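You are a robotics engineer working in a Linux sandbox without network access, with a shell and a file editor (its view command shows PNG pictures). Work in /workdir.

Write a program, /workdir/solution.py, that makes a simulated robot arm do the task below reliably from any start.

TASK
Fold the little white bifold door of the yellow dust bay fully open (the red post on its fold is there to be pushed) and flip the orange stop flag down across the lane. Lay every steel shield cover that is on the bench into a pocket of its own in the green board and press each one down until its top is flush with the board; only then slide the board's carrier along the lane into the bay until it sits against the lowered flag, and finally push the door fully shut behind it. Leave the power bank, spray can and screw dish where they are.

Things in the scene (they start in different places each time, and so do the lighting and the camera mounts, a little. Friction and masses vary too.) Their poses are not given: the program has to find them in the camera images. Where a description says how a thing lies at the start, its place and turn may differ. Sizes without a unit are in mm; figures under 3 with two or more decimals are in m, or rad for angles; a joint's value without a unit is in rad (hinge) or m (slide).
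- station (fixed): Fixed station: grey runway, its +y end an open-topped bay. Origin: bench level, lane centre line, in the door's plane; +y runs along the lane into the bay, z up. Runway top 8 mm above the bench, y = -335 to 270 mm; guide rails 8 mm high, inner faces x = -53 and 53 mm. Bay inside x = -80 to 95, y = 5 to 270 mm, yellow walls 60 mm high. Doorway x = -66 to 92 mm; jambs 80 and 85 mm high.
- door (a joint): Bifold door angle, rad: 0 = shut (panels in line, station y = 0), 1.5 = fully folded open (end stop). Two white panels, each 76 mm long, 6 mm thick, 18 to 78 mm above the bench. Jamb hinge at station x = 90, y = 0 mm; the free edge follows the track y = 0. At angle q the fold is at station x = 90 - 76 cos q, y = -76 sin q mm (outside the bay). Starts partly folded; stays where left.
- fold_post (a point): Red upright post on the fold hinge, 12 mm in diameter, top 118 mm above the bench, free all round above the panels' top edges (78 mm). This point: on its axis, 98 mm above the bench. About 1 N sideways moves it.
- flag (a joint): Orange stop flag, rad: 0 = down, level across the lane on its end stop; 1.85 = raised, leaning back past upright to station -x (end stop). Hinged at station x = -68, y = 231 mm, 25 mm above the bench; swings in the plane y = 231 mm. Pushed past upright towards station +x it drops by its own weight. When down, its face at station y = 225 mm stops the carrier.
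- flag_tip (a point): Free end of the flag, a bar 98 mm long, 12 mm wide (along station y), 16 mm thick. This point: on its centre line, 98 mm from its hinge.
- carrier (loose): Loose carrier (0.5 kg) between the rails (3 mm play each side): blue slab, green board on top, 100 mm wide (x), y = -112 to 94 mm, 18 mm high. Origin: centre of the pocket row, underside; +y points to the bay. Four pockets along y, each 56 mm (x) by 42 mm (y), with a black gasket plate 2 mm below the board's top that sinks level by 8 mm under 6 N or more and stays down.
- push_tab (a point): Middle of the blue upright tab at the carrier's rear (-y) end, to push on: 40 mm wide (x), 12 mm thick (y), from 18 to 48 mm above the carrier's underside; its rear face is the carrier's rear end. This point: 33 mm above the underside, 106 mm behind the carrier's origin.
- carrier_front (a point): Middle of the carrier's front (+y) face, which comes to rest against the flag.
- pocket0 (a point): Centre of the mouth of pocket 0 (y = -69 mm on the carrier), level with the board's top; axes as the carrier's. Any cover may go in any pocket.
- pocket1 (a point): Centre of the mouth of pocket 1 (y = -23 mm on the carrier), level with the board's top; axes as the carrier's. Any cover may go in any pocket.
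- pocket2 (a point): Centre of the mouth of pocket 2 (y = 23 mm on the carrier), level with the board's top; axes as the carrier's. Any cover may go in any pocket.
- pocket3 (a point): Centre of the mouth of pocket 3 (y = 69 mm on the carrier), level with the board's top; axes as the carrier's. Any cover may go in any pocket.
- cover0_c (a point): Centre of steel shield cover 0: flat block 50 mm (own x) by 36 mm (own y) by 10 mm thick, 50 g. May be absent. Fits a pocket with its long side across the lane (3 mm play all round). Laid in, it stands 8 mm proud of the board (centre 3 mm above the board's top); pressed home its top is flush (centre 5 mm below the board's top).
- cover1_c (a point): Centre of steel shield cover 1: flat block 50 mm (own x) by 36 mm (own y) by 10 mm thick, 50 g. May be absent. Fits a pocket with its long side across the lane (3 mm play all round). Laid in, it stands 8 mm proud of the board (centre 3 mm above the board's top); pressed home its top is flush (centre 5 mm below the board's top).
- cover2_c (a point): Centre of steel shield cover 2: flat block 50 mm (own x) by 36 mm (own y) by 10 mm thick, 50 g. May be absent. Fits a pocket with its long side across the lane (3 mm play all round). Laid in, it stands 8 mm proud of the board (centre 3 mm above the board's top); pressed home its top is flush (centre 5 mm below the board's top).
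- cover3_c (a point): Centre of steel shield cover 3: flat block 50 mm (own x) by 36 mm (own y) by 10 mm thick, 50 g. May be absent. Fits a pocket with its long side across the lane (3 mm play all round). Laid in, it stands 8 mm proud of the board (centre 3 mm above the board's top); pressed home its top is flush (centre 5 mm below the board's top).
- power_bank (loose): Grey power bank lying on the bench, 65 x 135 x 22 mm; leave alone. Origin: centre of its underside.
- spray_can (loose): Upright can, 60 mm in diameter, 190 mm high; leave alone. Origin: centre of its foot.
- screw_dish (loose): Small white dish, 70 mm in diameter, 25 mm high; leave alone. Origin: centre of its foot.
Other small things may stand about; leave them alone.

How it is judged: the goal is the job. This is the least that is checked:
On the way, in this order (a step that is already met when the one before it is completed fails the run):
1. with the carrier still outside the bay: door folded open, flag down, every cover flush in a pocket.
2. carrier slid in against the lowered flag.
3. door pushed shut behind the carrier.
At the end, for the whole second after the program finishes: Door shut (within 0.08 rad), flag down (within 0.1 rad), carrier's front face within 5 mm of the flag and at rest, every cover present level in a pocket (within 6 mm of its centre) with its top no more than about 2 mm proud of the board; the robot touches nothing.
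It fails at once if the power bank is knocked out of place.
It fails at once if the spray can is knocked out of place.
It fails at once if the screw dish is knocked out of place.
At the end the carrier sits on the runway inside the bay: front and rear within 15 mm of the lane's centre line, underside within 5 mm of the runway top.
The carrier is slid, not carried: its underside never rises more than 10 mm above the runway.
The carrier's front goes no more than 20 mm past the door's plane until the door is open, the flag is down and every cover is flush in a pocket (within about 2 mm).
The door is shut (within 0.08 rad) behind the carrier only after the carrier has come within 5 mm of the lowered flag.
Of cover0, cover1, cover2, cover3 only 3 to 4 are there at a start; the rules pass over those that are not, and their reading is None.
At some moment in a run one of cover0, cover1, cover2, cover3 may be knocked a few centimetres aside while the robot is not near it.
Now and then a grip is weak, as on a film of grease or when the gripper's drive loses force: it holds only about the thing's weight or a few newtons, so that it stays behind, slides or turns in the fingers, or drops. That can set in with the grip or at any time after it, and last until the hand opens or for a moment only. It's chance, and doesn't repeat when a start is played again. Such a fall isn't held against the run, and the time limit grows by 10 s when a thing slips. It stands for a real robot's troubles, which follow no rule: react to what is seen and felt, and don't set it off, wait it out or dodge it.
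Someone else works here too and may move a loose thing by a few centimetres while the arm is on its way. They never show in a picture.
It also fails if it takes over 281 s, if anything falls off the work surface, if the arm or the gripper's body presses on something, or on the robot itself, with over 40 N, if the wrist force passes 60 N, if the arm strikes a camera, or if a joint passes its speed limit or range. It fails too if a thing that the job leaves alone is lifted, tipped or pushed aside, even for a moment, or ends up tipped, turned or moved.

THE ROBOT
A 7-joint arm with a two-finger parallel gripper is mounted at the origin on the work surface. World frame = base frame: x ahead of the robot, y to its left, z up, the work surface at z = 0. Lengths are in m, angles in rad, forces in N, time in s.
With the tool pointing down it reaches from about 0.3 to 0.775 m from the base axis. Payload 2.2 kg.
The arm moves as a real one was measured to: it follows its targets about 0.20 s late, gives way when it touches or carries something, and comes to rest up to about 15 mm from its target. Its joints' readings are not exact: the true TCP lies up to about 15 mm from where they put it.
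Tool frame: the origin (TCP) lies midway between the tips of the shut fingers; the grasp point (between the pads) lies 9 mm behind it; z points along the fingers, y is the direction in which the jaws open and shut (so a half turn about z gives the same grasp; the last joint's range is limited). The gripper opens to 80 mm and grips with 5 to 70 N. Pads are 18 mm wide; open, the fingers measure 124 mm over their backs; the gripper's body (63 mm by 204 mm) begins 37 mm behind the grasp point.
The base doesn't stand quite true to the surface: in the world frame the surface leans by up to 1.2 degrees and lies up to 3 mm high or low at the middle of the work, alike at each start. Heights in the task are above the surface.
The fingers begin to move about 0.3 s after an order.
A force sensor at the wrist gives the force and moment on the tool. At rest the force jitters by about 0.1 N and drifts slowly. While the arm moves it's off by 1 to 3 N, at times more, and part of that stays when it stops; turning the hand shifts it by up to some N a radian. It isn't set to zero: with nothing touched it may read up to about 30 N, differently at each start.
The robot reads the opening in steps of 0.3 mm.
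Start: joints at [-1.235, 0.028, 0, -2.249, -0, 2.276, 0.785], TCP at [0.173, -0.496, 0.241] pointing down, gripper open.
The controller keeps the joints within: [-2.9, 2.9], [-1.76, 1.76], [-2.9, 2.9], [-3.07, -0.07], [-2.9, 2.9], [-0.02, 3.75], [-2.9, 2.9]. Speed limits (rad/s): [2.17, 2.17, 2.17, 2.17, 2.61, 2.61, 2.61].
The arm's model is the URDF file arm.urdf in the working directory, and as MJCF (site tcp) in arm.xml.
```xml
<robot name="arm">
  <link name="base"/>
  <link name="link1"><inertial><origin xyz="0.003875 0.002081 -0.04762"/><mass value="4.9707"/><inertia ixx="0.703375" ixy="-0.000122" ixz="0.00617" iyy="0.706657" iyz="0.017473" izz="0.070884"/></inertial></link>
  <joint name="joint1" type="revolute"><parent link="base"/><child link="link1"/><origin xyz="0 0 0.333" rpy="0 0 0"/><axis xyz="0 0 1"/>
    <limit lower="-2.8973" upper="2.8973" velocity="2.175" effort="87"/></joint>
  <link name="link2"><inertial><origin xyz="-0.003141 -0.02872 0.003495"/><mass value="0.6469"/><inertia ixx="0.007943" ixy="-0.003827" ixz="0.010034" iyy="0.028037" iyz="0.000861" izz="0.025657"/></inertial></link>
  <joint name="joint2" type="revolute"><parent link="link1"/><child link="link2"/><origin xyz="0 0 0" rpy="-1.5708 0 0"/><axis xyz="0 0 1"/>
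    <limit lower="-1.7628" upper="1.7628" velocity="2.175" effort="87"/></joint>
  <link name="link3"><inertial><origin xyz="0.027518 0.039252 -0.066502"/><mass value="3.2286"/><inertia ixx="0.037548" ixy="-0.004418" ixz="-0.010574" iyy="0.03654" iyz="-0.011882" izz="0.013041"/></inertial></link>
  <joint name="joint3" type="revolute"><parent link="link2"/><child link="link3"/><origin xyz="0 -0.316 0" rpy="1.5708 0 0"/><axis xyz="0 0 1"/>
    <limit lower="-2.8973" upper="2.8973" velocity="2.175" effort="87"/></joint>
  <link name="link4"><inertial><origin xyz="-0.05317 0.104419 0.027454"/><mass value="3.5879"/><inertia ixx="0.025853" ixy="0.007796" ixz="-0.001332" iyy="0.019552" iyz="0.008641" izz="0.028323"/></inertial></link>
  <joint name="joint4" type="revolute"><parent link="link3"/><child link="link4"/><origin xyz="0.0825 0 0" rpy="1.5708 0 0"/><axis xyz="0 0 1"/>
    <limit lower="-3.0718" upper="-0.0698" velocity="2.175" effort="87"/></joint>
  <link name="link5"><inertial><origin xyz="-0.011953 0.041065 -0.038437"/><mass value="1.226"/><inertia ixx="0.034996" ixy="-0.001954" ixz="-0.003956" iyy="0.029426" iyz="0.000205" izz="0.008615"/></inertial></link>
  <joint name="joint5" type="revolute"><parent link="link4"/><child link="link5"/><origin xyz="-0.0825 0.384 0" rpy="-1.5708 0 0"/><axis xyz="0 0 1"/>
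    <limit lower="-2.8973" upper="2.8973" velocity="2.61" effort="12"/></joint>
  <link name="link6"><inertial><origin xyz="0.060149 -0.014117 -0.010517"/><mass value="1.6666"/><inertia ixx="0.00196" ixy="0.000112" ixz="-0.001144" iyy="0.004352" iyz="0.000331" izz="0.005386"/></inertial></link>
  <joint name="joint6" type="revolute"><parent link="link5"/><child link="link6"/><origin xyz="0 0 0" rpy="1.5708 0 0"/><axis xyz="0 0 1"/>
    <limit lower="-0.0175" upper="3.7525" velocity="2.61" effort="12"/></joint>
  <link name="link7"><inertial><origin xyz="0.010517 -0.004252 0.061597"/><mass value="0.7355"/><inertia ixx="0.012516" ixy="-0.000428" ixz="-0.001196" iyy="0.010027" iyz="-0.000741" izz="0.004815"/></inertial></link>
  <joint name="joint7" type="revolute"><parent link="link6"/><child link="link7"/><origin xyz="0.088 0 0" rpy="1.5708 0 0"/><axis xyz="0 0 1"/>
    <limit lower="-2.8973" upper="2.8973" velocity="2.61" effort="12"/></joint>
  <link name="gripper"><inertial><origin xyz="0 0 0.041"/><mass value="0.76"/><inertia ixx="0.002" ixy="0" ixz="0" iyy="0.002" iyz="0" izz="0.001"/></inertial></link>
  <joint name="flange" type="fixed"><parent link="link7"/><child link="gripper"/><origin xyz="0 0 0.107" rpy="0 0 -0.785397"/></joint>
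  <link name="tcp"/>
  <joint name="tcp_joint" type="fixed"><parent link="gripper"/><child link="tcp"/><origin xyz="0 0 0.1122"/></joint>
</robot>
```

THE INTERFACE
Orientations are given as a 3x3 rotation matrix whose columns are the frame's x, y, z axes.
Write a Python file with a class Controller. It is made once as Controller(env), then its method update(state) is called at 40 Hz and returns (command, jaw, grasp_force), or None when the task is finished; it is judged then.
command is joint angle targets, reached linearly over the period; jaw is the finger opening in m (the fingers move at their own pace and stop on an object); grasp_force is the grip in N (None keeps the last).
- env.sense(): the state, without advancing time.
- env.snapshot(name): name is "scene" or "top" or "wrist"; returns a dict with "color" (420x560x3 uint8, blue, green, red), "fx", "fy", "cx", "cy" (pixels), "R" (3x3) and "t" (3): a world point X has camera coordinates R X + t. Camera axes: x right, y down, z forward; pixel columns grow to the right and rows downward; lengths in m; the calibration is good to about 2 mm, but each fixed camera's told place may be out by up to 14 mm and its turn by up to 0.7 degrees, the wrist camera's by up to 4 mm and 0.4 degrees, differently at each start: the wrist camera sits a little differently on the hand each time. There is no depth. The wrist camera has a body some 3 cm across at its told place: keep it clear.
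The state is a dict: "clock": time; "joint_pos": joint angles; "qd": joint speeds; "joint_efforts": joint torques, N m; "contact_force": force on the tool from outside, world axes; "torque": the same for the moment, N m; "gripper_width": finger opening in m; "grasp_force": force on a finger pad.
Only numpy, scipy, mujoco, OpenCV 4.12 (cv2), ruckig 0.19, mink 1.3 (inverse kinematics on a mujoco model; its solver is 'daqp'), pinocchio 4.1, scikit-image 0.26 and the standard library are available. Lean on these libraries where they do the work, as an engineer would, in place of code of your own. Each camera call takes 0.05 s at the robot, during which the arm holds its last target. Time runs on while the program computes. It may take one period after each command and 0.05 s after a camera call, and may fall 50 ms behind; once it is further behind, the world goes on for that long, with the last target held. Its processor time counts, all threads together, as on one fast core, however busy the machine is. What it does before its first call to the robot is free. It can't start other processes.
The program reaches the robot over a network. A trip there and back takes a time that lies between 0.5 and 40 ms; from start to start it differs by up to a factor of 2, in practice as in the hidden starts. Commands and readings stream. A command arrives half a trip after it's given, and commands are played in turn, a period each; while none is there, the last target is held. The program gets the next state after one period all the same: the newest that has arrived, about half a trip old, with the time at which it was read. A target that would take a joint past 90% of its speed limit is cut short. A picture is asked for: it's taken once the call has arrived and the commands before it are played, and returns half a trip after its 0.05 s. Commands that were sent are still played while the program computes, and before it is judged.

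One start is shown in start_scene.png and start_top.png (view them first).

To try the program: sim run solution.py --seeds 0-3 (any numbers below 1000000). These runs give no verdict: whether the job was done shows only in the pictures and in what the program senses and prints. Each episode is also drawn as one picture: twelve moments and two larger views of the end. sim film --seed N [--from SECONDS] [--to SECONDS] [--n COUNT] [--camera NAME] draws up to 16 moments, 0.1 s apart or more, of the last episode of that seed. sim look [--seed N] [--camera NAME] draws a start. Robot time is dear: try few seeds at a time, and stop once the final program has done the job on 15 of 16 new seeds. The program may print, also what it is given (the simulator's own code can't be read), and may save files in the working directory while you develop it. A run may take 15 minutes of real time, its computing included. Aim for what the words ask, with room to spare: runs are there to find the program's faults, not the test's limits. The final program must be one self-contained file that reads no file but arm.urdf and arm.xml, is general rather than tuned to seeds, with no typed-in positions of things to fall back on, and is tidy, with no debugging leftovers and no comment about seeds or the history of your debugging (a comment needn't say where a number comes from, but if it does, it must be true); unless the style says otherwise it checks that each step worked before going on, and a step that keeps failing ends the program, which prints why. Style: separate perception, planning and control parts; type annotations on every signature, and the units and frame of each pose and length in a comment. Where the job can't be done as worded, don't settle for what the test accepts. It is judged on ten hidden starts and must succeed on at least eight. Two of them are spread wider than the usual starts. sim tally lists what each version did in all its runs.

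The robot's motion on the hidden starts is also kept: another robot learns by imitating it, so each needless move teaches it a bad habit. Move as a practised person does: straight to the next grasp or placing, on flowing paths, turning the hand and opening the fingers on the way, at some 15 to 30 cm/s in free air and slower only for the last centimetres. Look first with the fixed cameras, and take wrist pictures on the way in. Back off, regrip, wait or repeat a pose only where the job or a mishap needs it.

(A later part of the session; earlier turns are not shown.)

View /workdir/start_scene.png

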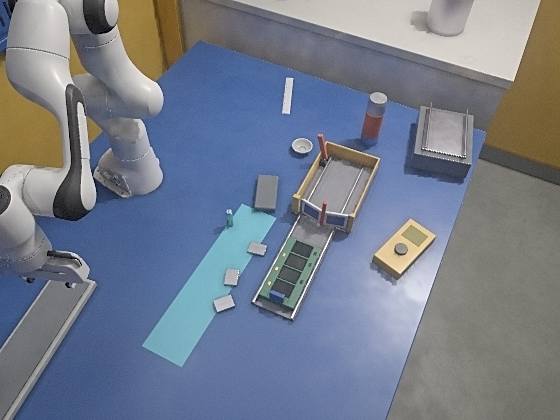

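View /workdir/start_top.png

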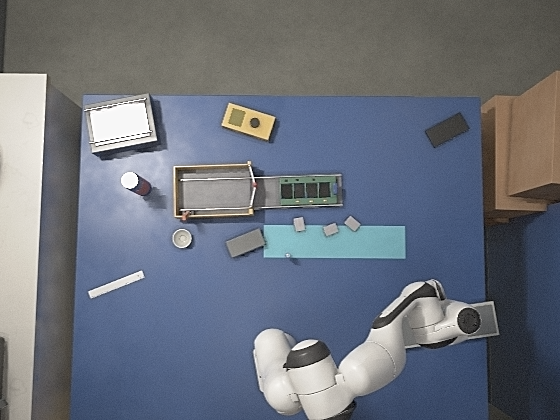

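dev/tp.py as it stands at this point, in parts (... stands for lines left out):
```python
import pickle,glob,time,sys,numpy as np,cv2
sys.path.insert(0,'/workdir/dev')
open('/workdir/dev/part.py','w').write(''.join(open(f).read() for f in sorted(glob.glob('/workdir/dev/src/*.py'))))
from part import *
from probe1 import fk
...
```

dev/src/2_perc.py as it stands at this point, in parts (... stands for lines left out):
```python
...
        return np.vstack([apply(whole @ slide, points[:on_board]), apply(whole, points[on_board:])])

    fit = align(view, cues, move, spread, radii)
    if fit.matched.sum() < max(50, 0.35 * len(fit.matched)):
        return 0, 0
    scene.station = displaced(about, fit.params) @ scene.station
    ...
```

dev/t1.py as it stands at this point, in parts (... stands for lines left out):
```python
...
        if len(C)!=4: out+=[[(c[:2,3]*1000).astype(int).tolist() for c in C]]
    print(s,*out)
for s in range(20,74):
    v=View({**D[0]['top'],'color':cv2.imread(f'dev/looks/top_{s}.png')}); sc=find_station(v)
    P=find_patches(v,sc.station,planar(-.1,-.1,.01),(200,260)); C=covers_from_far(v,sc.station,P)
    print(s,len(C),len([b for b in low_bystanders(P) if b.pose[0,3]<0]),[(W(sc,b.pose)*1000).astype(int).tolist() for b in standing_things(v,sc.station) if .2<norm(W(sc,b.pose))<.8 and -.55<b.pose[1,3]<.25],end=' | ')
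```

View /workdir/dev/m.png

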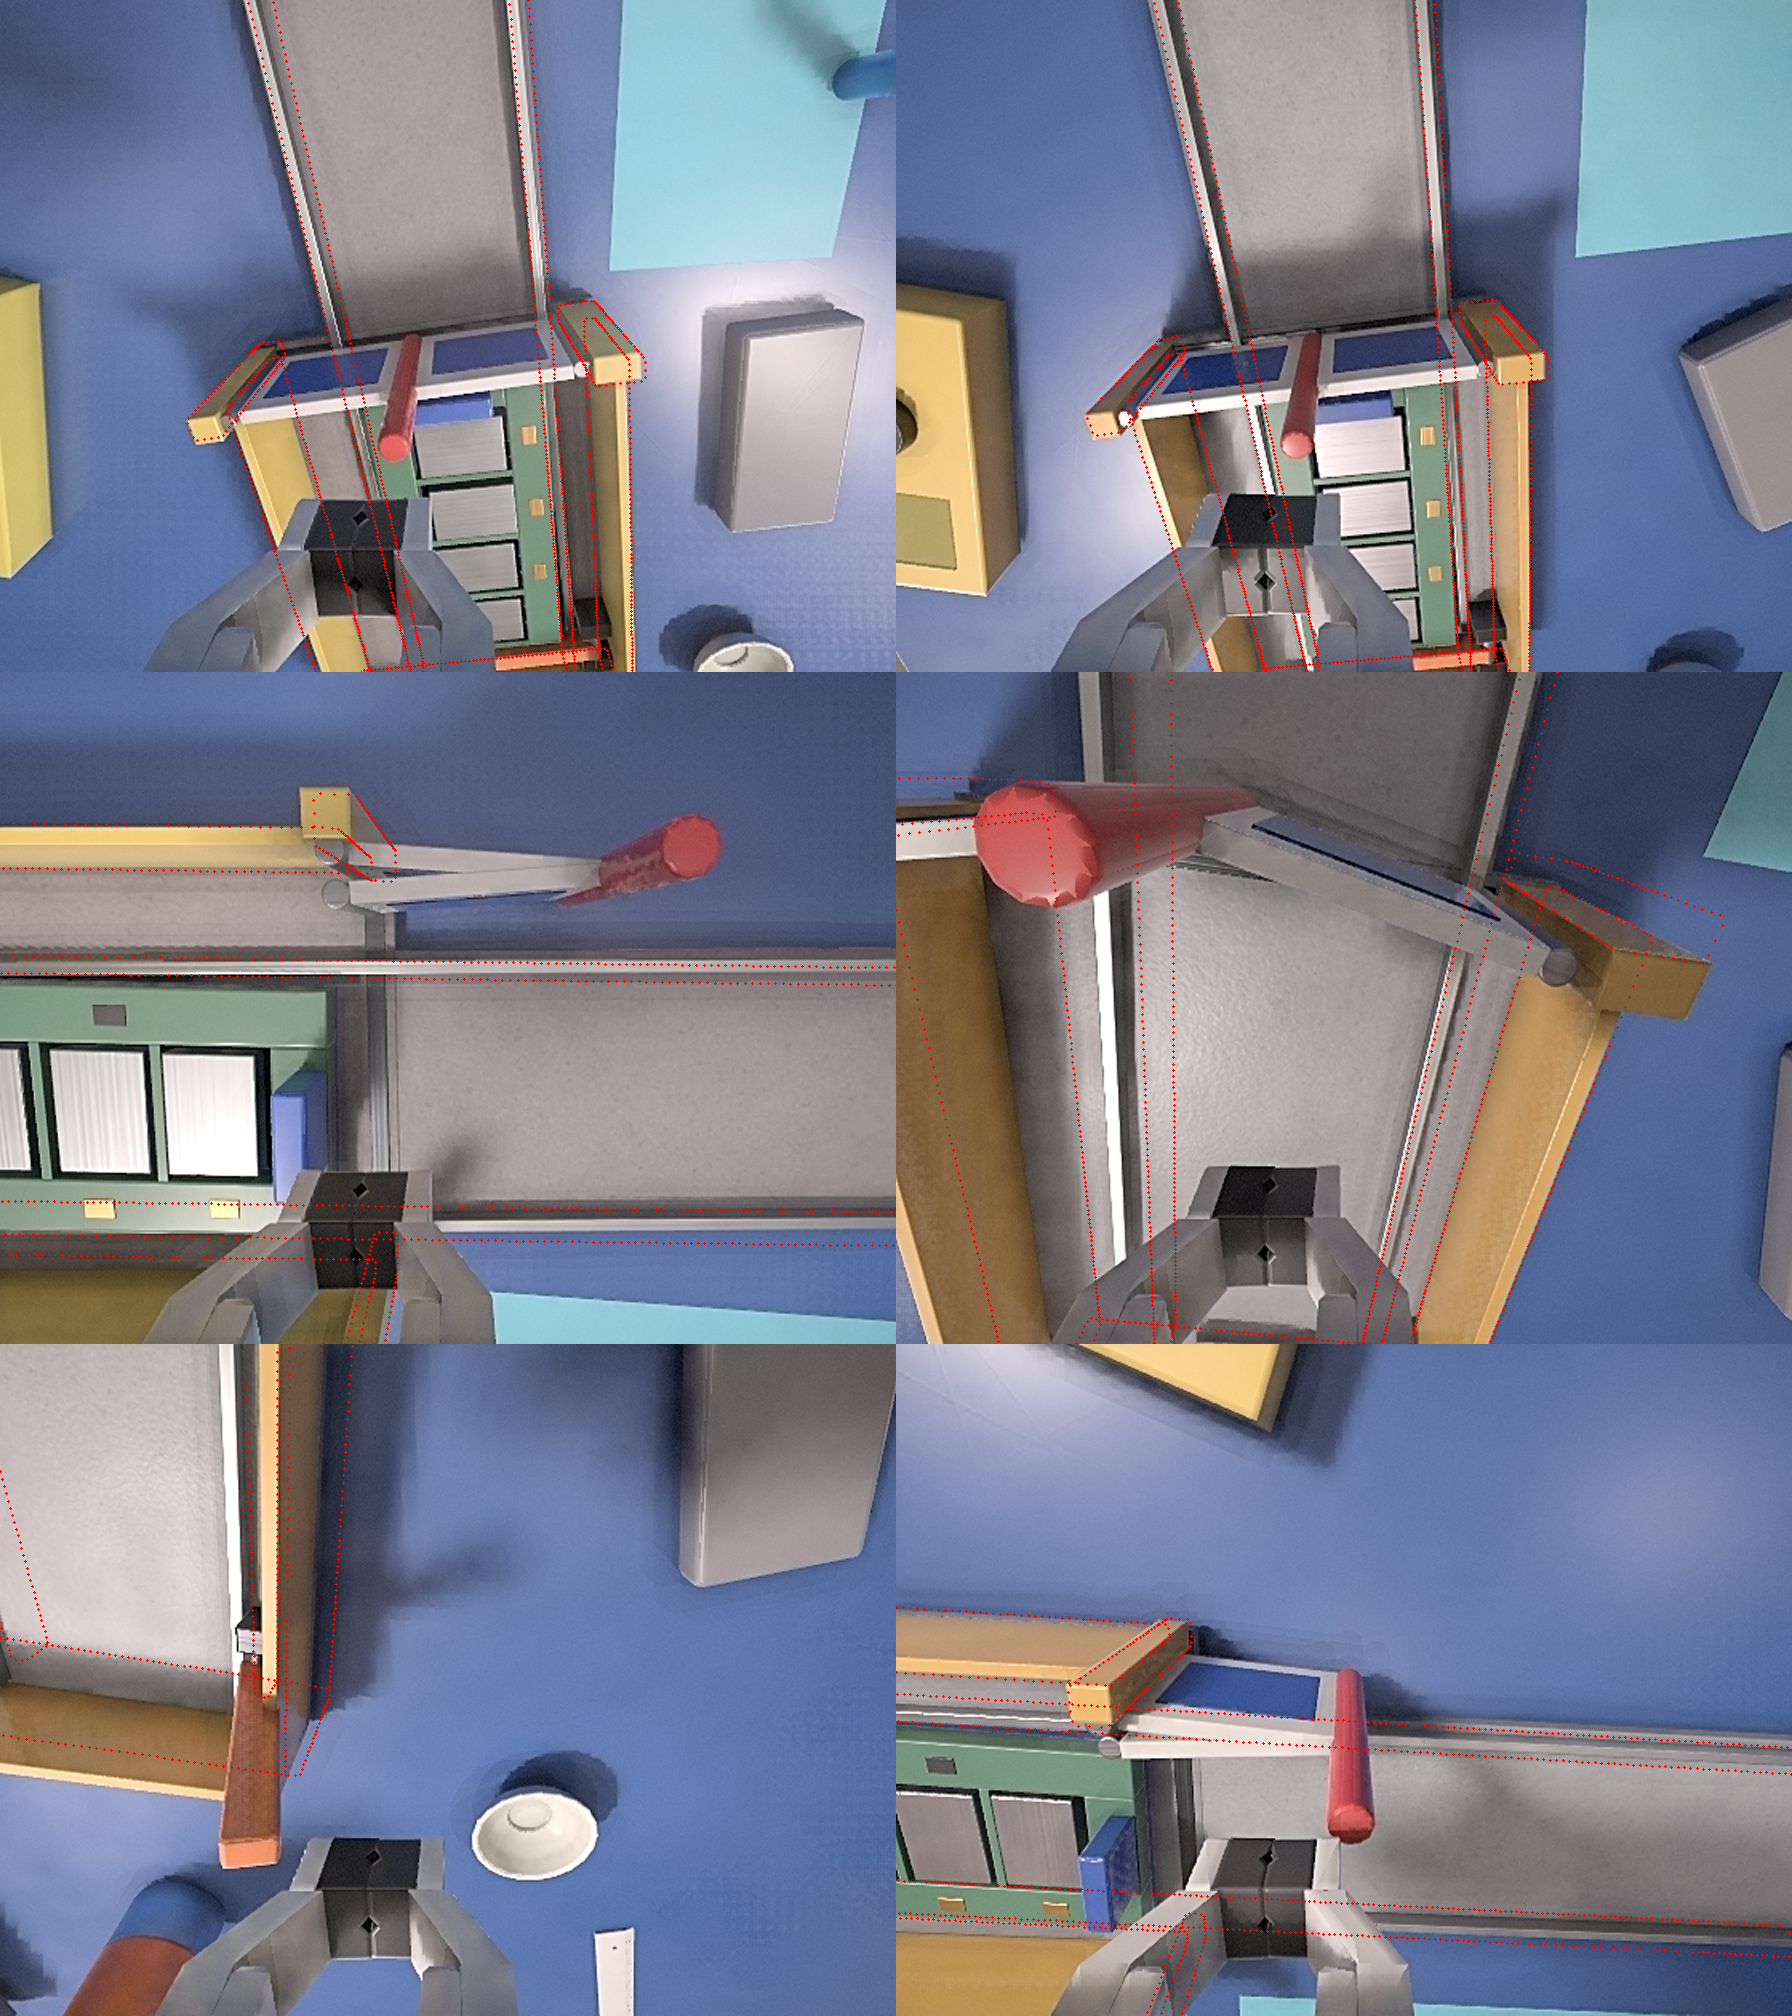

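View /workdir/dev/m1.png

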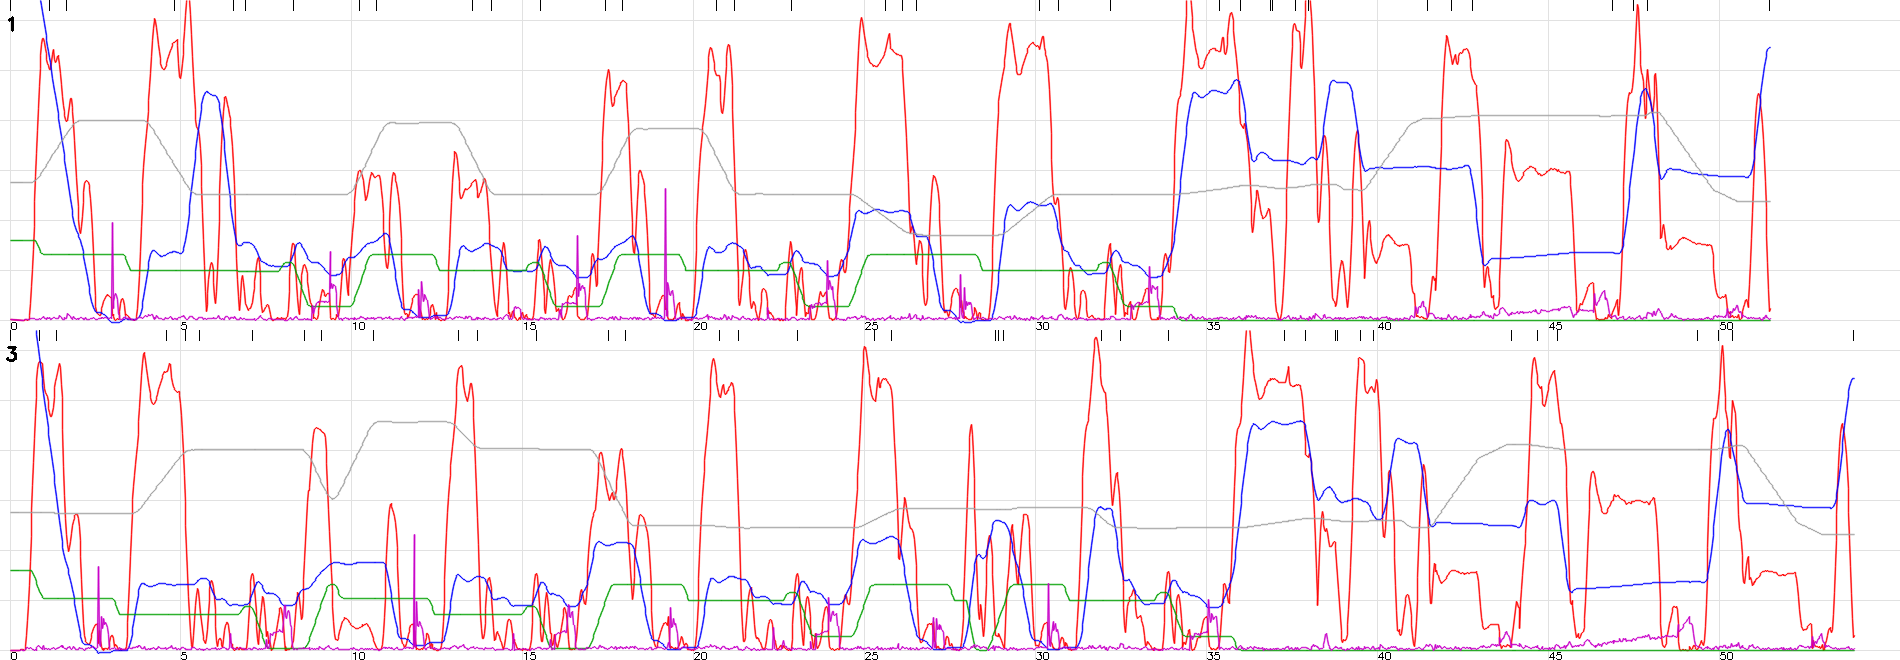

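```bash
cd /workdir; cat > dev/t10.py <<'E'
from vw import *
import part
from scipy.optimize import minimize
V=[]
for s,ks in ((1,(25,26,29,30,36,37,38)),(3,(28,29,32,33,39,40,41))):
    L=load(s)
    for k in ks: V.append((s,k,view_of(L['pics'][k]),L['pics'][k]['before']))
def bay(x):
    t,fl,lx,ly0,ly1,rx,ry0,ry1=np.array(x)/1000
    return (Box((-.08-t,.005,fl),(-.08,.27+t,.06)),Box((.095,.005,fl),(.095+t,.27+t,.06)),Box((-.08-t,.27,fl),(.095+t,.27+t,.06)),Box((lx,ly0,fl),(-.066,ly1,.08)),Box((.092,ry0,fl),(rx,ry1,.085)))
def run(x,show=False):
    part.BAY=bay(x); tot=0; ims=[]
    for s,k,v,d in V:
        sc=scene_of(d); piv=apply(inverse(sc.station),v.tool[:3,3])*(1,1,0)
        if k in (25,26,28,29,30,32,33): sc.door=.2
        for radii in ((40,24,12),(8,4,2)):
            hid=v.blocked|v.mask([b.moved(sc.station) for b in [TAB.moved(sc.carrier),*door_boxes(sc.door),flag_box(sc.flag)]],3)
            n=align_station(v,sc,piv,(.008,.008,.004,.004,.004,.008,.001,.003,.003),radii,hid)
        tot+=n[1]
        if show:
            print(s,k,n,sc.station[:3,3]*1000,apply(inverse(sc.station),v.tool[:3,3])*1000); im=v.image.copy()
            for b in part.BAY: drawbox(im,v,b.moved(sc.station),(0,0,255))
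            ims.append(im)
    if show: cv2.imwrite('dev/m.png',grid(ims[:12],3))
    return tot
src=open('dev/part.py').read()
x=np.array([6,8,-86,-6,6,104,-6,6.]); best=run(x); print(best)
for it in range(2):
  for i in range(8):
    for d in (-2,-1,1,2):
        y=x.copy(); y[i]+=d; r=run(y)
        if r>best: best,x=r,y
  print(x,best)
run(x,True)
E
sed -i 's/max(50, 0.35 \* len(fit.matched))/max(40, 0.25 * len(fit.matched))/' dev/src/2_perc.py; python dev/t10.py; python dev/ev.py 3 . 8.3 11
```

View /workdir/dev/m.png

```text
1362
[  5.   9. -85.  -6.   6. 105.  -6.   6.] 1427
[  5.   9. -85.  -6.   6. 105.  -6.   6.] 1427
1 25 (0, 152) [564.79  84.83   8.43] [-85.23  55.73 144.35]
1 26 (0, 105) [564.55  85.35  15.19] [-124.68  211.05  141.92]
1 29 (0, 115) [566.32  87.05   7.  ] [-34.48 163.47  95.83]
1 30 (0, 153) [565.19  84.29   6.86] [ -4.3   60.13 100.62]
1 36 (149, 76) [562.5   84.59   7.4 ] [ 10.38 -13.35 106.48]
1 37 (139, 73) [563.46  80.39   7.45] [ 86.29 -61.6  142.74]
1 38 (114, 121) [564.59  82.01   7.13] [  8.69 -18.36 174.84]
3 28 (0, 116) [604.67  84.01   4.48] [-90.79  55.64 147.67]
3 29 (0, 66) [616.59  85.42  12.77] [-145.3   200.01  138.02]
3 32 (0, 84) [603.61  83.83  10.84] [-44.68 156.38  90.11]
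3 33 (0, 116) [601.44  80.42   7.45] [-10.06  58.86  81.4 ]
3 39 (147, 53) [598.42  81.66   6.34] [ 13.37 -13.06 108.61]
3 40 (115, 62) [601.06  75.44   8.36] [ 80.51 -57.66 123.57]
3 41 (111, 135) [601.3   77.93   6.55] [  9.85 -17.99 174.94]
== seed 3
8.31 > approach [] [ 600.6 -101.8 30.8]
8.61 look 9 233 0 carrier [ 601.6 -123.6 11.1][ 0.3 -0.8 1.4] rel [ -0.5 -199.4] tool [ -4.6 -175. 37.6] ms 13
8.61  covers [] 3
9.11 look 10 112 0 carrier [ 602.5 -121.7 12. ][ 0.3 -0.8 1.4] rel [ -0.5 -199.1] tool [ -92. -138.8 49.5] ms 16
9.11  covers ['*[449. -20.7 12.4]10.0'] 3
10.63 look 11 0 0 carrier [ 602.5 -121.7 12. ][ 0.3 -0.8 1.4] rel [ -0.5 -199.1] tool [-150.4 -94.7 56.4] ms 20
10.63  covers ['*[448.7 -17.5 12.4]10.0'] 3
10.71 > take [] [449.3 -20.7 58.8]
```

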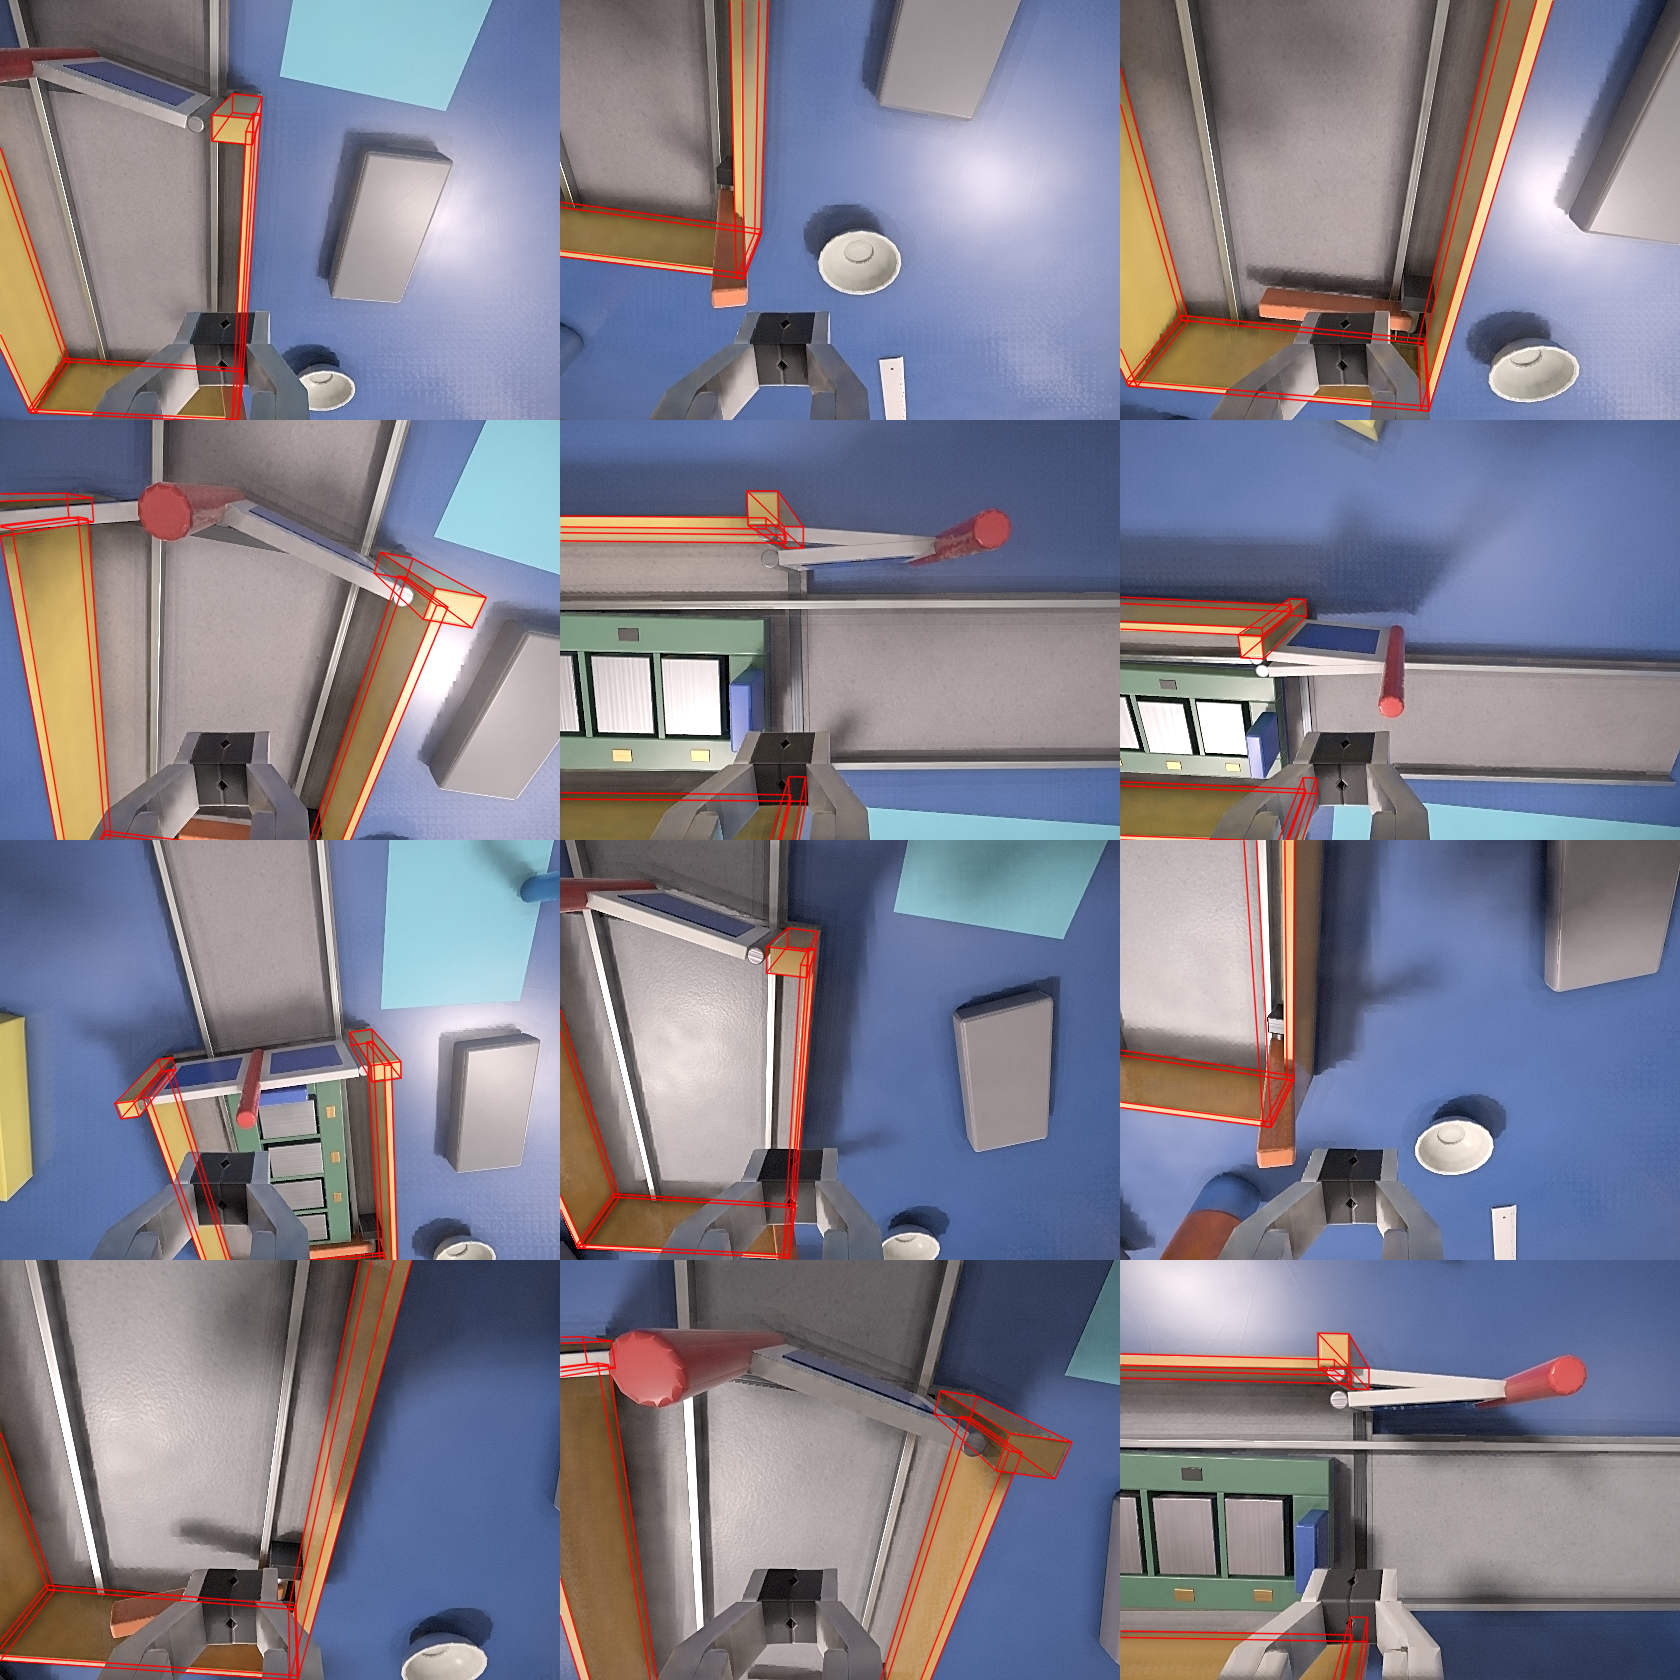

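```bash
cd /workdir; cat > dev/e2.py <<'E'
from ed import F
f=F('1_head')
f.between("BAY = (","DOOR_HINGE_X",'''BAY = (Box((-0.085, 0.005, RUNWAY_TOP), (-0.080, 0.275, 0.060)),
       Box((0.095, 0.005, RUNWAY_TOP), (0.100, 0.275, 0.060)),
       Box((-0.085, 0.270, RUNWAY_TOP), (0.100, 0.275, 0.060)),
       Box((-0.085, -0.006, RUNWAY_TOP), (-0.066, 0.006, 0.080)),
       Box((0.092, -0.006, RUNWAY_TOP), (0.105, 0.006, 0.085)))
''')
f.between("    def pocket_holding","    def covers_accounted",'''    def pocket_holding(self, cover: Pose, play: float) -> int | None:
        """The pocket that a cover (station frame) lies level in, its rim within `play` of the ideal."""
        for index in range(len(POCKET_Y)):
            offset = inverse(self.pocket(index)) @ cover
            outline = apply(offset, rectangle(*np.array(COVER_SIZE) / 2))[:, :2]
            if np.all(np.abs(outline) < np.array(COVER_SIZE) / 2 + play) and tilt_of(offset) < 0.12:
                return index
        return None

''')
f.w()
f=F('2_perc')
f.r("COVER_BEVEL = 0.0007","COVER_BEVEL = 0.0005")
f.r("radii: Sequence[float], hidden: Array) -> tuple[int, int]:","radii: Sequence[float], hidden: Array, pockets: bool = True) -> tuple[int, int]:")
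f.r("carrier's x, y and yaw on the runway.\n","carrier's x, y and yaw on the runway. The `pockets` are of use only once the poses are close.\n")
f.r('''    cues = [Cue(Edges.silhouette(GREEN''','''    x, y, z = apply(inverse(scene.station), bay.points).T
    bay = bay.subset((z > 0.055) | ((x > -0.083) & (x < 0.098) & (y < 0.273)))  # the outer faces mirror the bench
    rims = POCKET_RIMS.subset(np.full(len(POCKET_RIMS.points), pockets))
    cues = [Cue(Edges.silhouette(GREEN''').r("Cue(POCKET_RIMS.moved(carrier)","Cue(rims.moved(carrier)")
f.r('''    about = scene.station @ rigid(pivot)
''','''    if on_board + len(cues[2].edges.points) < 40:
        return 0, 0
    about = scene.station @ rigid(pivot)
''').r("max(40, 0.25 * len(fit.matched))","max(25, 0.3 * len(fit.matched))")
f.r("        self.located = False  # whether the wrist camera has seen the board yet\n","        self.located_from: Array | None = None  # where the hand was when the station was last located, world frame\n")
f.between("        scene = self.scene\n        shift = board_shift","    def clutter",'''        scene, first = self.scene, self.located_from is None
        shift = board_shift(view, scene.station @ scene.carrier, self.clutter(view), (24 if first else 8, 28))
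        if shift is None and first:
            return view
        if shift is not None and not first and abs(shift[1]) > 0.014:
            scene.carrier = scene.carrier @ planar(0, shift[1], 0)
        elif shift is not None and norm(shift) > 0.004:
            scene.station = scene.station @ planar(*shift, 0)
        # The error of the joint readings changes with the way that the hand has come.
        doubt = 0.012 if first else min(0.002 + 0.025 * norm(view.tool[:3, 3] - self.located_from), 0.008)
        tilt = 0.012 if first else 0.003
        spread = (doubt, doubt, 0.6 * doubt, tilt, tilt, 2 * tilt, 0.001, 0.002, 0.003)
        below_hand = apply(inverse(scene.station), view.tool[:3, 3]) * (1, 1, 0)
        if doubt > 0.003:
            radii = min(5000 * doubt, 36) * np.array([1, 0.55, 0.25])
            align_station(view, scene, below_hand, spread, radii, self.clutter(view), pockets=False)
        view.on_board, view.on_bay = align_station(view, scene, below_hand, spread, (8, 4, 2), self.clutter(view))
        if view.on_board + view.on_bay > 80:
            self.located_from = view.tool[:3, 3]
        return view

''')
f.r("if pairs and not self.located:","if pairs and self.located_from is None:")
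f.r("if scene.pocket_holding(pose) is None]","if not self.belongs_to_pocket(pose, view)]")
f.r('''    def settled(self''','''    def belongs_to_pocket(self, pose: Pose, view: View) -> bool:
        """Whether what looks like a cover (station frame) is a gasket or a cover that is already fitted."""
        scene = self.scene
        pocket = scene.pocket_holding(pose, 0.010)
        if pocket is None:
            return False
        return scene.pockets[pocket] is not Pocket.EMPTY or not pocket_is_filled(view, scene, pocket, LAID_HEIGHT)

    def settled(self''')
f.between("    def cover_in_hand",None,'''
def cover_in_hand(view: WristView, gripped: Pose, just_gripped: bool) -> Pose | None:
    """Where the held cover sits in the tool frame.

    When `just_gripped` its height is known by touch and its place between the pads is sought. Later it
    is most likely to have slid down or tipped in a weak grip; failing that, anything is allowed.
    """
    rim = COVER_RIM.moved(gripped)
    rim = rim.subset((rim.outward[:, 1] < 0.5) | (rim.points[:, 0] > 0.012) | (rim.points[:, 1] > view.eye_y + 0.002))
    rear = rim.outward[:, 0] < -0.5
    cues = [Cue(rim.subset(~rear).moved(view.tool), view.bgr[2], 10), Cue(rim.subset(rear).moved(view.tool), view.steel, 6)]
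    likely = (0.002, 0.0005, 0.0001, 0.001, 0.003, 0.01) if just_gripped else (0.0002, 0.0003, 0.002, 0.002, 0.03, 0.01)
    for spread, radii in ((likely, (10, 5, 3, 2)), ((0.002, 0.001, 0.003, 0.01, 0.2, 0.04), (30, 16, 8, 4, 2))):
        fit = align(view, cues, lambda params, points: apply(displaced(view.tool, params), points), spread, radii)
        if fit.matched[:np.sum(~rear)].mean() > 0.65:
            return rigid(fit.params[:3], fit.params[3:]) @ gripped
    return None


def cover_at_pocket(view: View, scene: Scene, pocket: int) -> Pose | None:
    """A cover (station frame) that lies in or nearly in a pocket, whose gasket may be up or already sunk."""
    hidden = view.blocked | view.mask([TAB.moved(scene.station @ scene.carrier)], 3)
    laid, sunk = (align_cover(view, scene.station @ scene.pocket(pocket, height),
                              (0.004, 0.004, 0.0002, 0.005, 0.005, 0.1), (14, 7, 4, 2), hidden)
                  for height in (LAID_HEIGHT, 0.0))
    pose, share = sunk if sunk[1] > laid[1] + 0.1 else laid
    return inverse(scene.station) @ pose if share > 0.65 else None


''')
f.r('''            known = any(norm(cover.pose[:2, 3] - pose[:2, 3]) < 0.033 for cover in scene.loose)
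''','''            known = any(norm(thing.pose[:2, 3] - pose[:2, 3]) < 0.033 for thing in (*scene.loose, *scene.bystanders))
''')
f.r('''        """Look for covers that are still loose with a fixed camera."""
        if camera in self.stations:''','''        """Look for covers that are still loose with a fixed camera."""
        if camera in self.stations and self.scene.covers_accounted() < len(POCKET_Y):''')
f.w()
f=F('3_plan')
f.r("0.27, 0.20","0.25, 0.17")
f.r("def is_clear(strokes: Sequence[Stroke]) -> bool:","def is_clear(strokes: Sequence[Stroke], margin: float = 0.012) -> bool:").r("wanted = min(0.012, *(","wanted = min(margin, *(")
f.between("    direct = [Stroke.straight(goal","    base = max",'''    direct = Stroke.straight(goal - start, TRAVEL_SPEED, path.time)
    if direct.length < 0.04 and (path.strokes or direct.length < 0.008):
        gentle = replace(direct, speed=max(0.03, 1.5 * direct.length / max(path.remaining, 0.3)))
        if direct.length < 0.008 or is_clear([gentle], 0.002):
            return [gentle]
    if apply(to_station, start[:3])[2] > 0.02 and is_clear([direct]):
        return [direct]
''')
f.r("cover: Cover, yaw: float) -> Grasp | None:","cover: Cover, yaw: float, committed: bool = False) -> Grasp | None:")
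f.r('''`yaw` is the hand's beforehand."""''','''`yaw` is the hand's beforehand.

    A hand that is `committed` is already turning to that yaw and keeps to it if it can.
    """''')
f.r("cost = (abs(coords[3] - yaw) + placing.cost","cost = ((1 + 4 * committed) * abs(coords[3] - yaw) + placing.cost").r("+ 400 * lift + 500 * max(0.0, 0.006 - room))","+ 400 * lift + 400 * max(0.0, 0.006 - room) + 250 * max(0.0, 0.012 - room))").r("if room > 0.006 and slide == 0","if room > 0.012 and slide == 0")
f.r("(*place, 0.091)","(*place, 0.093)")
f.w()
f=F('4_ctrl')
f.r("        self.touching = False  # contact is meant, so errors are not to be integrated away\n","        self.contact: Array | None = None  # direction (world frame) in which the hand is meant to bear on something\n")
f.r("        if not self.touching:\n            self.force_zero","        if self.contact is None:\n            self.force_zero")
f.between("        error = self.joints_due()","        torque = (",'''        data, flange, tip, inertial = self.reference.data, np.zeros((6, 7)), np.zeros((6, 7)), np.zeros(7)
        mujoco.mj_crb(self.model, data)
        mujoco.mj_mulM(self.model, data, inertial, self.acceleration)
        mujoco.mj_jacBody(self.model, data, flange[:3], flange[3:], self.model.body("gripper").id)
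        mujoco.mj_jacSite(self.model, data, tip[:3], tip[3:], self.model.site("tcp").id)

        # What remains after timing is taken out, and any give against a contact, is integrated away.
        error = self.joints_due() - self.state["joint_pos"]
        error -= velocity * np.clip(error @ velocity / (velocity @ velocity + 0.01), -0.03, 0.03)
        drift = error
        if self.contact is not None:
            drift = error - np.linalg.pinv(tip)[:, :3] @ self.contact * (self.contact @ tip[:3] @ error)
        stuck = np.sign(drift) * np.clip(np.abs(drift) - 0.0004, 0, 0.0017)
        self.slip = np.clip(self.slip + PERIOD * (1500 * velocity + 5000 * stuck), -1, 1)
        self.trim = np.clip(self.trim + 2.8 * PERIOD * np.clip(drift, -0.015, 0.015), -0.06, 0.06)

''').r("tip.T @ self.push","tip[:3].T @ self.push")
f.r("(28 if self.arm.touching else 9)","(9 if self.arm.contact is None else 28)")
f.r("self.arm.touching, readings = True, deque","self.arm.contact, readings = direction, deque")
f.r("self.arm.touching, self.arm.force_zero = False,","self.arm.contact, self.arm.force_zero = None,").r("arm.touching, firm = True, 0","arm.contact, firm = DOWN, 0").r("arm.touching = True","arm.contact = lane")
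f.s=f.s.replace("touching = False","contact = None").replace("np.array([0, 0, -1.0])","DOWN")
f.r("JAW_DELAY = 0.3\n","JAW_DELAY = 0.3\nDOWN = np.array([0.0, 0.0, -1.0])  # world frame\n")
f.r("grasp = plan_grasp(self.scene, self.hand, cover, self.path.goal[3])\n            if grasp is None","grasp = plan_grasp(self.scene, self.hand, cover, self.path.goal[3], committed=True)\n            if grasp is None")
f.r("raised(grasp.coords, -0.012), 0.018)","raised(grasp.coords, -0.012), 0.016)")
f.r("        gripped, hover = self.held, 0.018\n","        hover = 0.018\n")
f.r('''        self.travel(raised(target(), hover))
        for remaining in (0.7, 0.15, 0.0, 0.0, 0.0):
            yield from self.until(remaining)
            view = yield from self.look()
            held = self.eyes.cover_in_hand(view, gripped)
            if held is not None:
                self.held = held
''','''        self.travel(raised(target(), hover))
        held = cover_in_hand((yield from self.look()), self.held, just_gripped=True)
        gripped = self.held = self.held if held is None else held
        for remaining in (0.7, 0.25, 0.1, 0.0, 0.0):
            yield from self.until(remaining)
            view = yield from self.look()
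            held = cover_in_hand(view, gripped, just_gripped=False)
            self.held = self.held if held is None else held
''')
f.r('''        path.move(raised(target(), 0.005), 0.06)
        yield from self.until(0.1)
''','''        path.move(raised(target(), 0.005), 0.04)
        yield from self.until(0.16)
''').r("path.move(target(), 0.025)","path.move(target(), 0.025)")
f.between("        scene = self.scene\n        hidden = view.blocked","    def drag_free",'''        scene = self.scene
        pose = cover_at_pocket(view, scene, pocket)
        if pose is None and not pocket_is_filled(view, scene, pocket, LAID_HEIGHT):
            scene.pockets[pocket] = Pocket.EMPTY
            raise Mishap("the cover is not in its pocket")
        if pose is not None and scene.pocket_holding(pose, 0.0039) != pocket:
            scene.pockets[pocket] = Pocket.EMPTY
            scene.loose.append(Cover(pose, self.eyes.pictures))
            raise Mishap("the cover missed its pocket")

''')
f.between("            for pocket, state in enumerate(scene.pockets):\n                if (state is Pocket.EMPTY and","            if scene.covers_accounted() >= self.total",'''            for cover in list(scene.loose):
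                pocket = scene.pocket_holding(cover.pose, 0.0028)
                if pocket is not None and scene.pockets[pocket] is Pocket.EMPTY:
                    scene.loose.remove(cover)
                    scene.pockets[pocket] = Pocket.LAID
''')
f.r("flag_coords(self.scene, -0.130), (1.0, 0.4))","flag_coords(self.scene, -0.136), (1.1, 0.5))")
f.r('''        yield from self.close_in(lambda: door_coords(scene, scene.door - sense * 0.15, sense), (0.8, 0.4))
        sweep(scene.door - sense * 0.15, stop - sense * 0.08, 0.075)
''','''        def start() -> float:
            """Short of the post; of a door that is to be opened, short of the post even if it is shut."""
            return -0.12 if sense > 0 and scene.door < 0.75 else scene.door - sense * 0.16

        yield from self.close_in(lambda: door_coords(scene, start(), sense), (0.8, 0.45))
        sweep(start(), stop - sense * 0.08, 0.09)
''').r("def sweep(start: float, end: float","def sweep(first: float, last: float").r("door_coords(scene, start, sense)\n","door_coords(scene, first, sense)\n").r("start + share * (end - start)","first + share * (last - first)").r("abs(end - start)","abs(last - first)")
f.w()
s=open('/workdir/dev/tail.py').read()
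s=s.replace("loc=self.located;","loc=self.located_from;").replace('''_ch=Eyes.cover_in_hand
def _c(self,v,e):
    r=_ch(self,v,e);''','''_ch=cover_in_hand
def cover_in_hand(v,e,just_gripped):
    r=_ch(v,e,just_gripped);''').replace("Eyes.cover_in_hand=_c\n","")
a=s.index("pose,sh=align_cover"); b=s.index("\n",a); s=s[:a]+"pose=cover_at_pocket(v,sc,p)"+s[b:]
s=s.replace("round(sh,2),","").replace("_d(inverse(sc.station@sc.pocket(p))@pose)","_d(inverse(sc.pocket(p))@pose)")
s=s.replace("_feel=Job.feel","""_take=Job.take
def _t(self,g):
    yield from _take(self,g); _say('  grip',round(g.width*1000),round(g.opening*1000),'ground',round((self.arm.tool[2,3]-g.coords[2])*1000,1))
Job.take=_t
_feel=Job.feel""")
open('/workdir/dev/tail.py','w').write(s)
E
PYTHONPATH=dev python dev/e2.py; cat > dev/t11.py <<'E'
from vw import *
class Env:
    def __init__(s,d): s.d=d
    def snapshot(s,n): return s.d[n]
arm=Arm(D[0]['st']); sk=arm.skeleton()
import collections
for s in range(20,74): D.append({**D[0],'top':{**D[0]['top'],'color':cv2.imread(f'dev/looks/top_{s}.png')}})
for s,d in enumerate(D):
    if s>=20: Eyes.FIXED=('top',)
    t0=time.process_time()
    try: e=Eyes(Env(d),arm.tool,sk,.0804)
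    except Failure as x: print(s,x); continue
    sc=e.scene; hand=Hand(e.mount[:3,3]); t1=time.process_time(); o=[]
    if s>=20: sc.bystanders=[b for b in sc.bystanders if b.high[2]<.05 or norm((sc.station@b.pose)[:2,3]-(.355,-.035))<.035]
    for c in sc.loose:
        g=plan_grasp(sc,hand,c,-1.57); o.append('%d/%d/%d'%(g.width*1000,g.opening*1000,g.held[0,3]*1000) if g else ('DRAG' if plan_drag(sc,hand,c,-1.57) else 'NONE'))
    print(s,list(e.stations),len(sc.loose),''.join('bdS'[(b.high[2]>.023)+(b.high[2]>.05)] for b in sc.bystanders),o,round(t1-t0,2),round(time.process_time()-t1,3))
E
python dev/t11.py
```

```text
0 ['top', 'scene'] 4 bbddS ['50/66/0', '36/52/0', 'DRAG', '36/52/0'] 0.24 0.047
1 ['top', 'scene'] 4 bbddS ['50/66/0', '50/66/0', '50/66/0', '50/66/0'] 0.19 0.031
2 ['top', 'scene'] 4 bddS ['50/66/0', '36/52/0', '36/52/12', '50/66/0'] 0.19 0.033
3 ['top', 'scene'] 4 bbddS ['50/66/0', '36/52/0', '50/66/0', '50/66/0'] 0.19 0.037
4 ['top', 'scene'] 3 bbbddSSS ['36/52/0', '50/66/0', '50/66/0'] 0.17 0.021
5 ['top', 'scene'] 4 bdd ['50/66/0', '50/66/0', '50/66/0', '36/52/0'] 0.17 0.03
6 ['top', 'scene'] 3 bddSS ['36/52/0', '50/66/0', '50/66/0'] 0.17 0.027
7 ['top', 'scene'] 4 bddSSS ['50/66/0', '50/66/0', '50/66/0', '50/66/0'] 0.19 0.039
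8 ['top', 'scene'] 4 bddSS ['50/66/0', '36/52/0', '50/66/0', '50/66/-8'] 0.19 0.032
9 ['top', 'scene'] 4 bddS ['50/66/0', '50/66/0', '50/66/0', 'DRAG'] 0.17 0.068
10 ['top', 'scene'] 4 bddS ['50/66/0', '50/66/0', '50/58/0', 'DRAG'] 0.2 0.062
11 ['top', 'scene'] 4 bbdS ['50/66/0', '50/66/0', '50/66/0', '50/66/0'] 0.18 0.03
12 ['top', 'scene'] 3 bddS ['50/66/0', '36/52/0', '50/66/0'] 0.19 0.025
13 ['top', 'scene'] 4 bddS ['36/52/0', '50/66/0', '36/52/0', '36/52/0'] 0.17 0.028
14 ['top', 'scene'] 4 bbddSS ['36/52/0', '50/66/0', '50/66/8', '50/66/0'] 0.17 0.035
15 ['top', 'scene'] 4 bddS ['50/66/0', '50/66/0', '50/66/0', '50/66/0'] 0.19 0.031
16 ['top', 'scene'] 4 bbddS ['50/66/0', '50/66/0', '50/66/0', '50/66/0'] 0.17 0.029
17 ['top', 'scene'] 4 bbddS ['50/66/0', '50/66/0', 'DRAG', '50/66/0'] 0.17 0.05
18 ['top', 'scene'] 4 bddSS ['36/52/0', '36/52/0', '36/52/12', '50/66/0'] 0.19 0.036
19 ['top', 'scene'] 3 bbdd ['50/66/0', '50/66/0', '50/66/0'] 0.17 0.026
20 ['top'] 3 bbddS ['50/66/0', '50/58/0', '36/52/0'] 0.11 0.025
21 ['top'] 4 bddS ['50/66/0', '50/66/0', '36/52/0', '36/52/0'] 0.11 0.033
22 ['top'] 4 bddS ['50/66/0', '50/66/0', '36/52/0', '36/52/0'] 0.12 0.036
23 ['top'] 4 bbddS ['50/66/0', '36/52/0', '50/66/0', '36/52/12'] 0.12 0.033
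24 ['top'] 3 bbddS ['50/66/0', '50/66/0', '50/66/0'] 0.11 0.023
25 ['top'] 3 bddS ['50/66/0', '36/52/0', '50/66/0'] 0.11 0.021
26 ['top'] 2 bddS ['50/66/0', '36/52/0'] 0.12 0.012
27 ['top'] 4 bdS ['50/66/9', '36/52/0', '50/66/0', '50/66/0'] 0.11 0.032
28 ['top'] 2 bbd ['50/66/0', '50/66/0'] 0.11 0.016
29 ['top'] 2 bdd ['50/66/0', '50/66/0'] 0.12 0.018
30 ['top'] 4 bbddS ['50/66/0', '50/66/0', '50/66/0', 'DRAG'] 0.12 0.038
31 ['top'] 2 bbbdS ['50/66/0', '50/66/0'] 0.11 0.017
32 ['top'] 3 bddS ['DRAG', '36/52/0', '50/66/0'] 0.11 0.043
33 ['top'] 3 bdS ['50/66/0', '50/58/0', '50/58/0'] 0.12 0.023
34 ['top'] 3 bbddS ['50/66/0', '50/66/-8', '50/58/0'] 0.1 0.03
35 ['top'] 4 bbddSS ['50/66/0', '50/66/0', '50/66/0', '50/66/-8'] 0.11 0.035
36 ['top'] 2 bdd ['50/66/0', '50/66/0'] 0.11 0.014
37 ['top'] 1 bddS ['50/66/0'] 0.11 0.008
38 ['top'] 4 bddS ['36/52/0', '50/66/0', '50/66/0', '50/66/0'] 0.11 0.034
39 ['top'] 3 bbddS ['50/66/0', '36/52/0', '50/66/0'] 0.11 0.023
40 ['top'] 3 bddS ['50/66/0', '36/52/0', '36/52/0'] 0.11 0.024
41 ['top'] 3 bbbdddS ['50/66/0', '50/66/0', '50/66/0'] 0.11 0.023
42 ['top'] 3 bddS ['NONE', '50/66/0', '50/66/0'] 0.12 0.028
43 ['top'] 2 bbdS ['50/66/0', '50/66/0'] 0.12 0.015
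44 ['top'] 1 bbdS ['50/66/0'] 0.12 0.008
45 ['top'] 3 bbdS ['50/66/0', '50/66/0', '50/66/0'] 0.12 0.022
46 ['top'] 3 bbddS ['50/66/0', '36/52/0', '50/66/0'] 0.11 0.023
47 ['top'] 4 bddS ['50/66/0', '50/66/0', '36/44/0', '50/66/0'] 0.11 0.033
48 ['top'] 2 bddS ['50/66/0', '36/52/0'] 0.11 0.016
49 ['top'] 4 bbddS ['50/66/0', '50/66/0', '50/66/0', '50/66/0'] 0.12 0.033
50 ['top'] 3 bbddS ['50/66/0', '36/52/0', '50/66/0'] 0.12 0.026
51 ['top'] 3 bdSS ['50/66/0', '50/66/0', '50/66/0'] 0.11 0.025
52 ['top'] 1 bbddS ['50/66/0'] 0.12 0.01
53 ['top'] 3 bbddS ['50/66/-9', '50/66/0', '50/66/0'] 0.12 0.031
54 ['top'] 4 bbddS ['36/52/0', '50/66/0', '36/52/0', '50/66/0'] 0.13 0.033
55 ['top'] 3 bd ['50/66/0', '36/52/0', '50/66/9'] 0.12 0.029
56 ['top'] 3 bbddS ['50/66/0', '50/66/0', '36/52/0'] 0.12 0.028
57 ['top'] 4 bdd ['50/66/0', '50/66/0', '50/66/0', '36/52/0'] 0.15 0.028
58 ['top'] 3 bbddS ['36/52/0', '50/66/0', '50/66/0'] 0.12 0.023
59 ['top'] 3 bbddS ['50/66/0', '50/66/0', '50/66/0'] 0.12 0.023
60 ['top'] 4 bbddS ['50/66/0', '50/66/0', '50/66/0', '50/66/-8'] 0.11 0.035
61 ['top'] 3 bbddS ['36/52/0', '50/66/0', '50/66/0'] 0.12 0.022
62 ['top'] 2 bbbdd ['50/66/0', '50/66/-8'] 0.12 0.02
63 ['top'] 4 bddS ['50/66/0', '36/52/0', '50/66/0', '36/52/0'] 0.12 0.032
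64 ['top'] 2 bd ['50/66/0', '50/66/0'] 0.12 0.017
65 ['top'] 3 bbdddS ['50/66/0', '36/52/0', '36/52/0'] 0.12 0.023
66 ['top'] 3 bbdS ['36/52/0', '50/66/0', '50/66/0'] 0.12 0.021
67 ['top'] 3 bddS ['36/52/0', '50/66/0', '50/66/0'] 0.11 0.025
68 ['top'] 2 bdd ['50/66/0', '36/52/0'] 0.12 0.019
69 ['top'] 4 bd ['50/66/0', '50/66/0', '36/52/0', '50/66/0'] 0.11 0.029
70 ['top'] 4 bbbdd ['50/66/0', '36/52/0', 'DRAG', '50/66/0'] 0.12 0.053
71 neither fixed camera shows the station
72 ['top'] 4 bdd ['50/66/0', '50/66/0', '50/66/0', '50/66/0'] 0.12 0.036
73 ['top'] 3 bddS ['36/52/0', '50/66/0', '50/66/0'] 0.13 0.03
```

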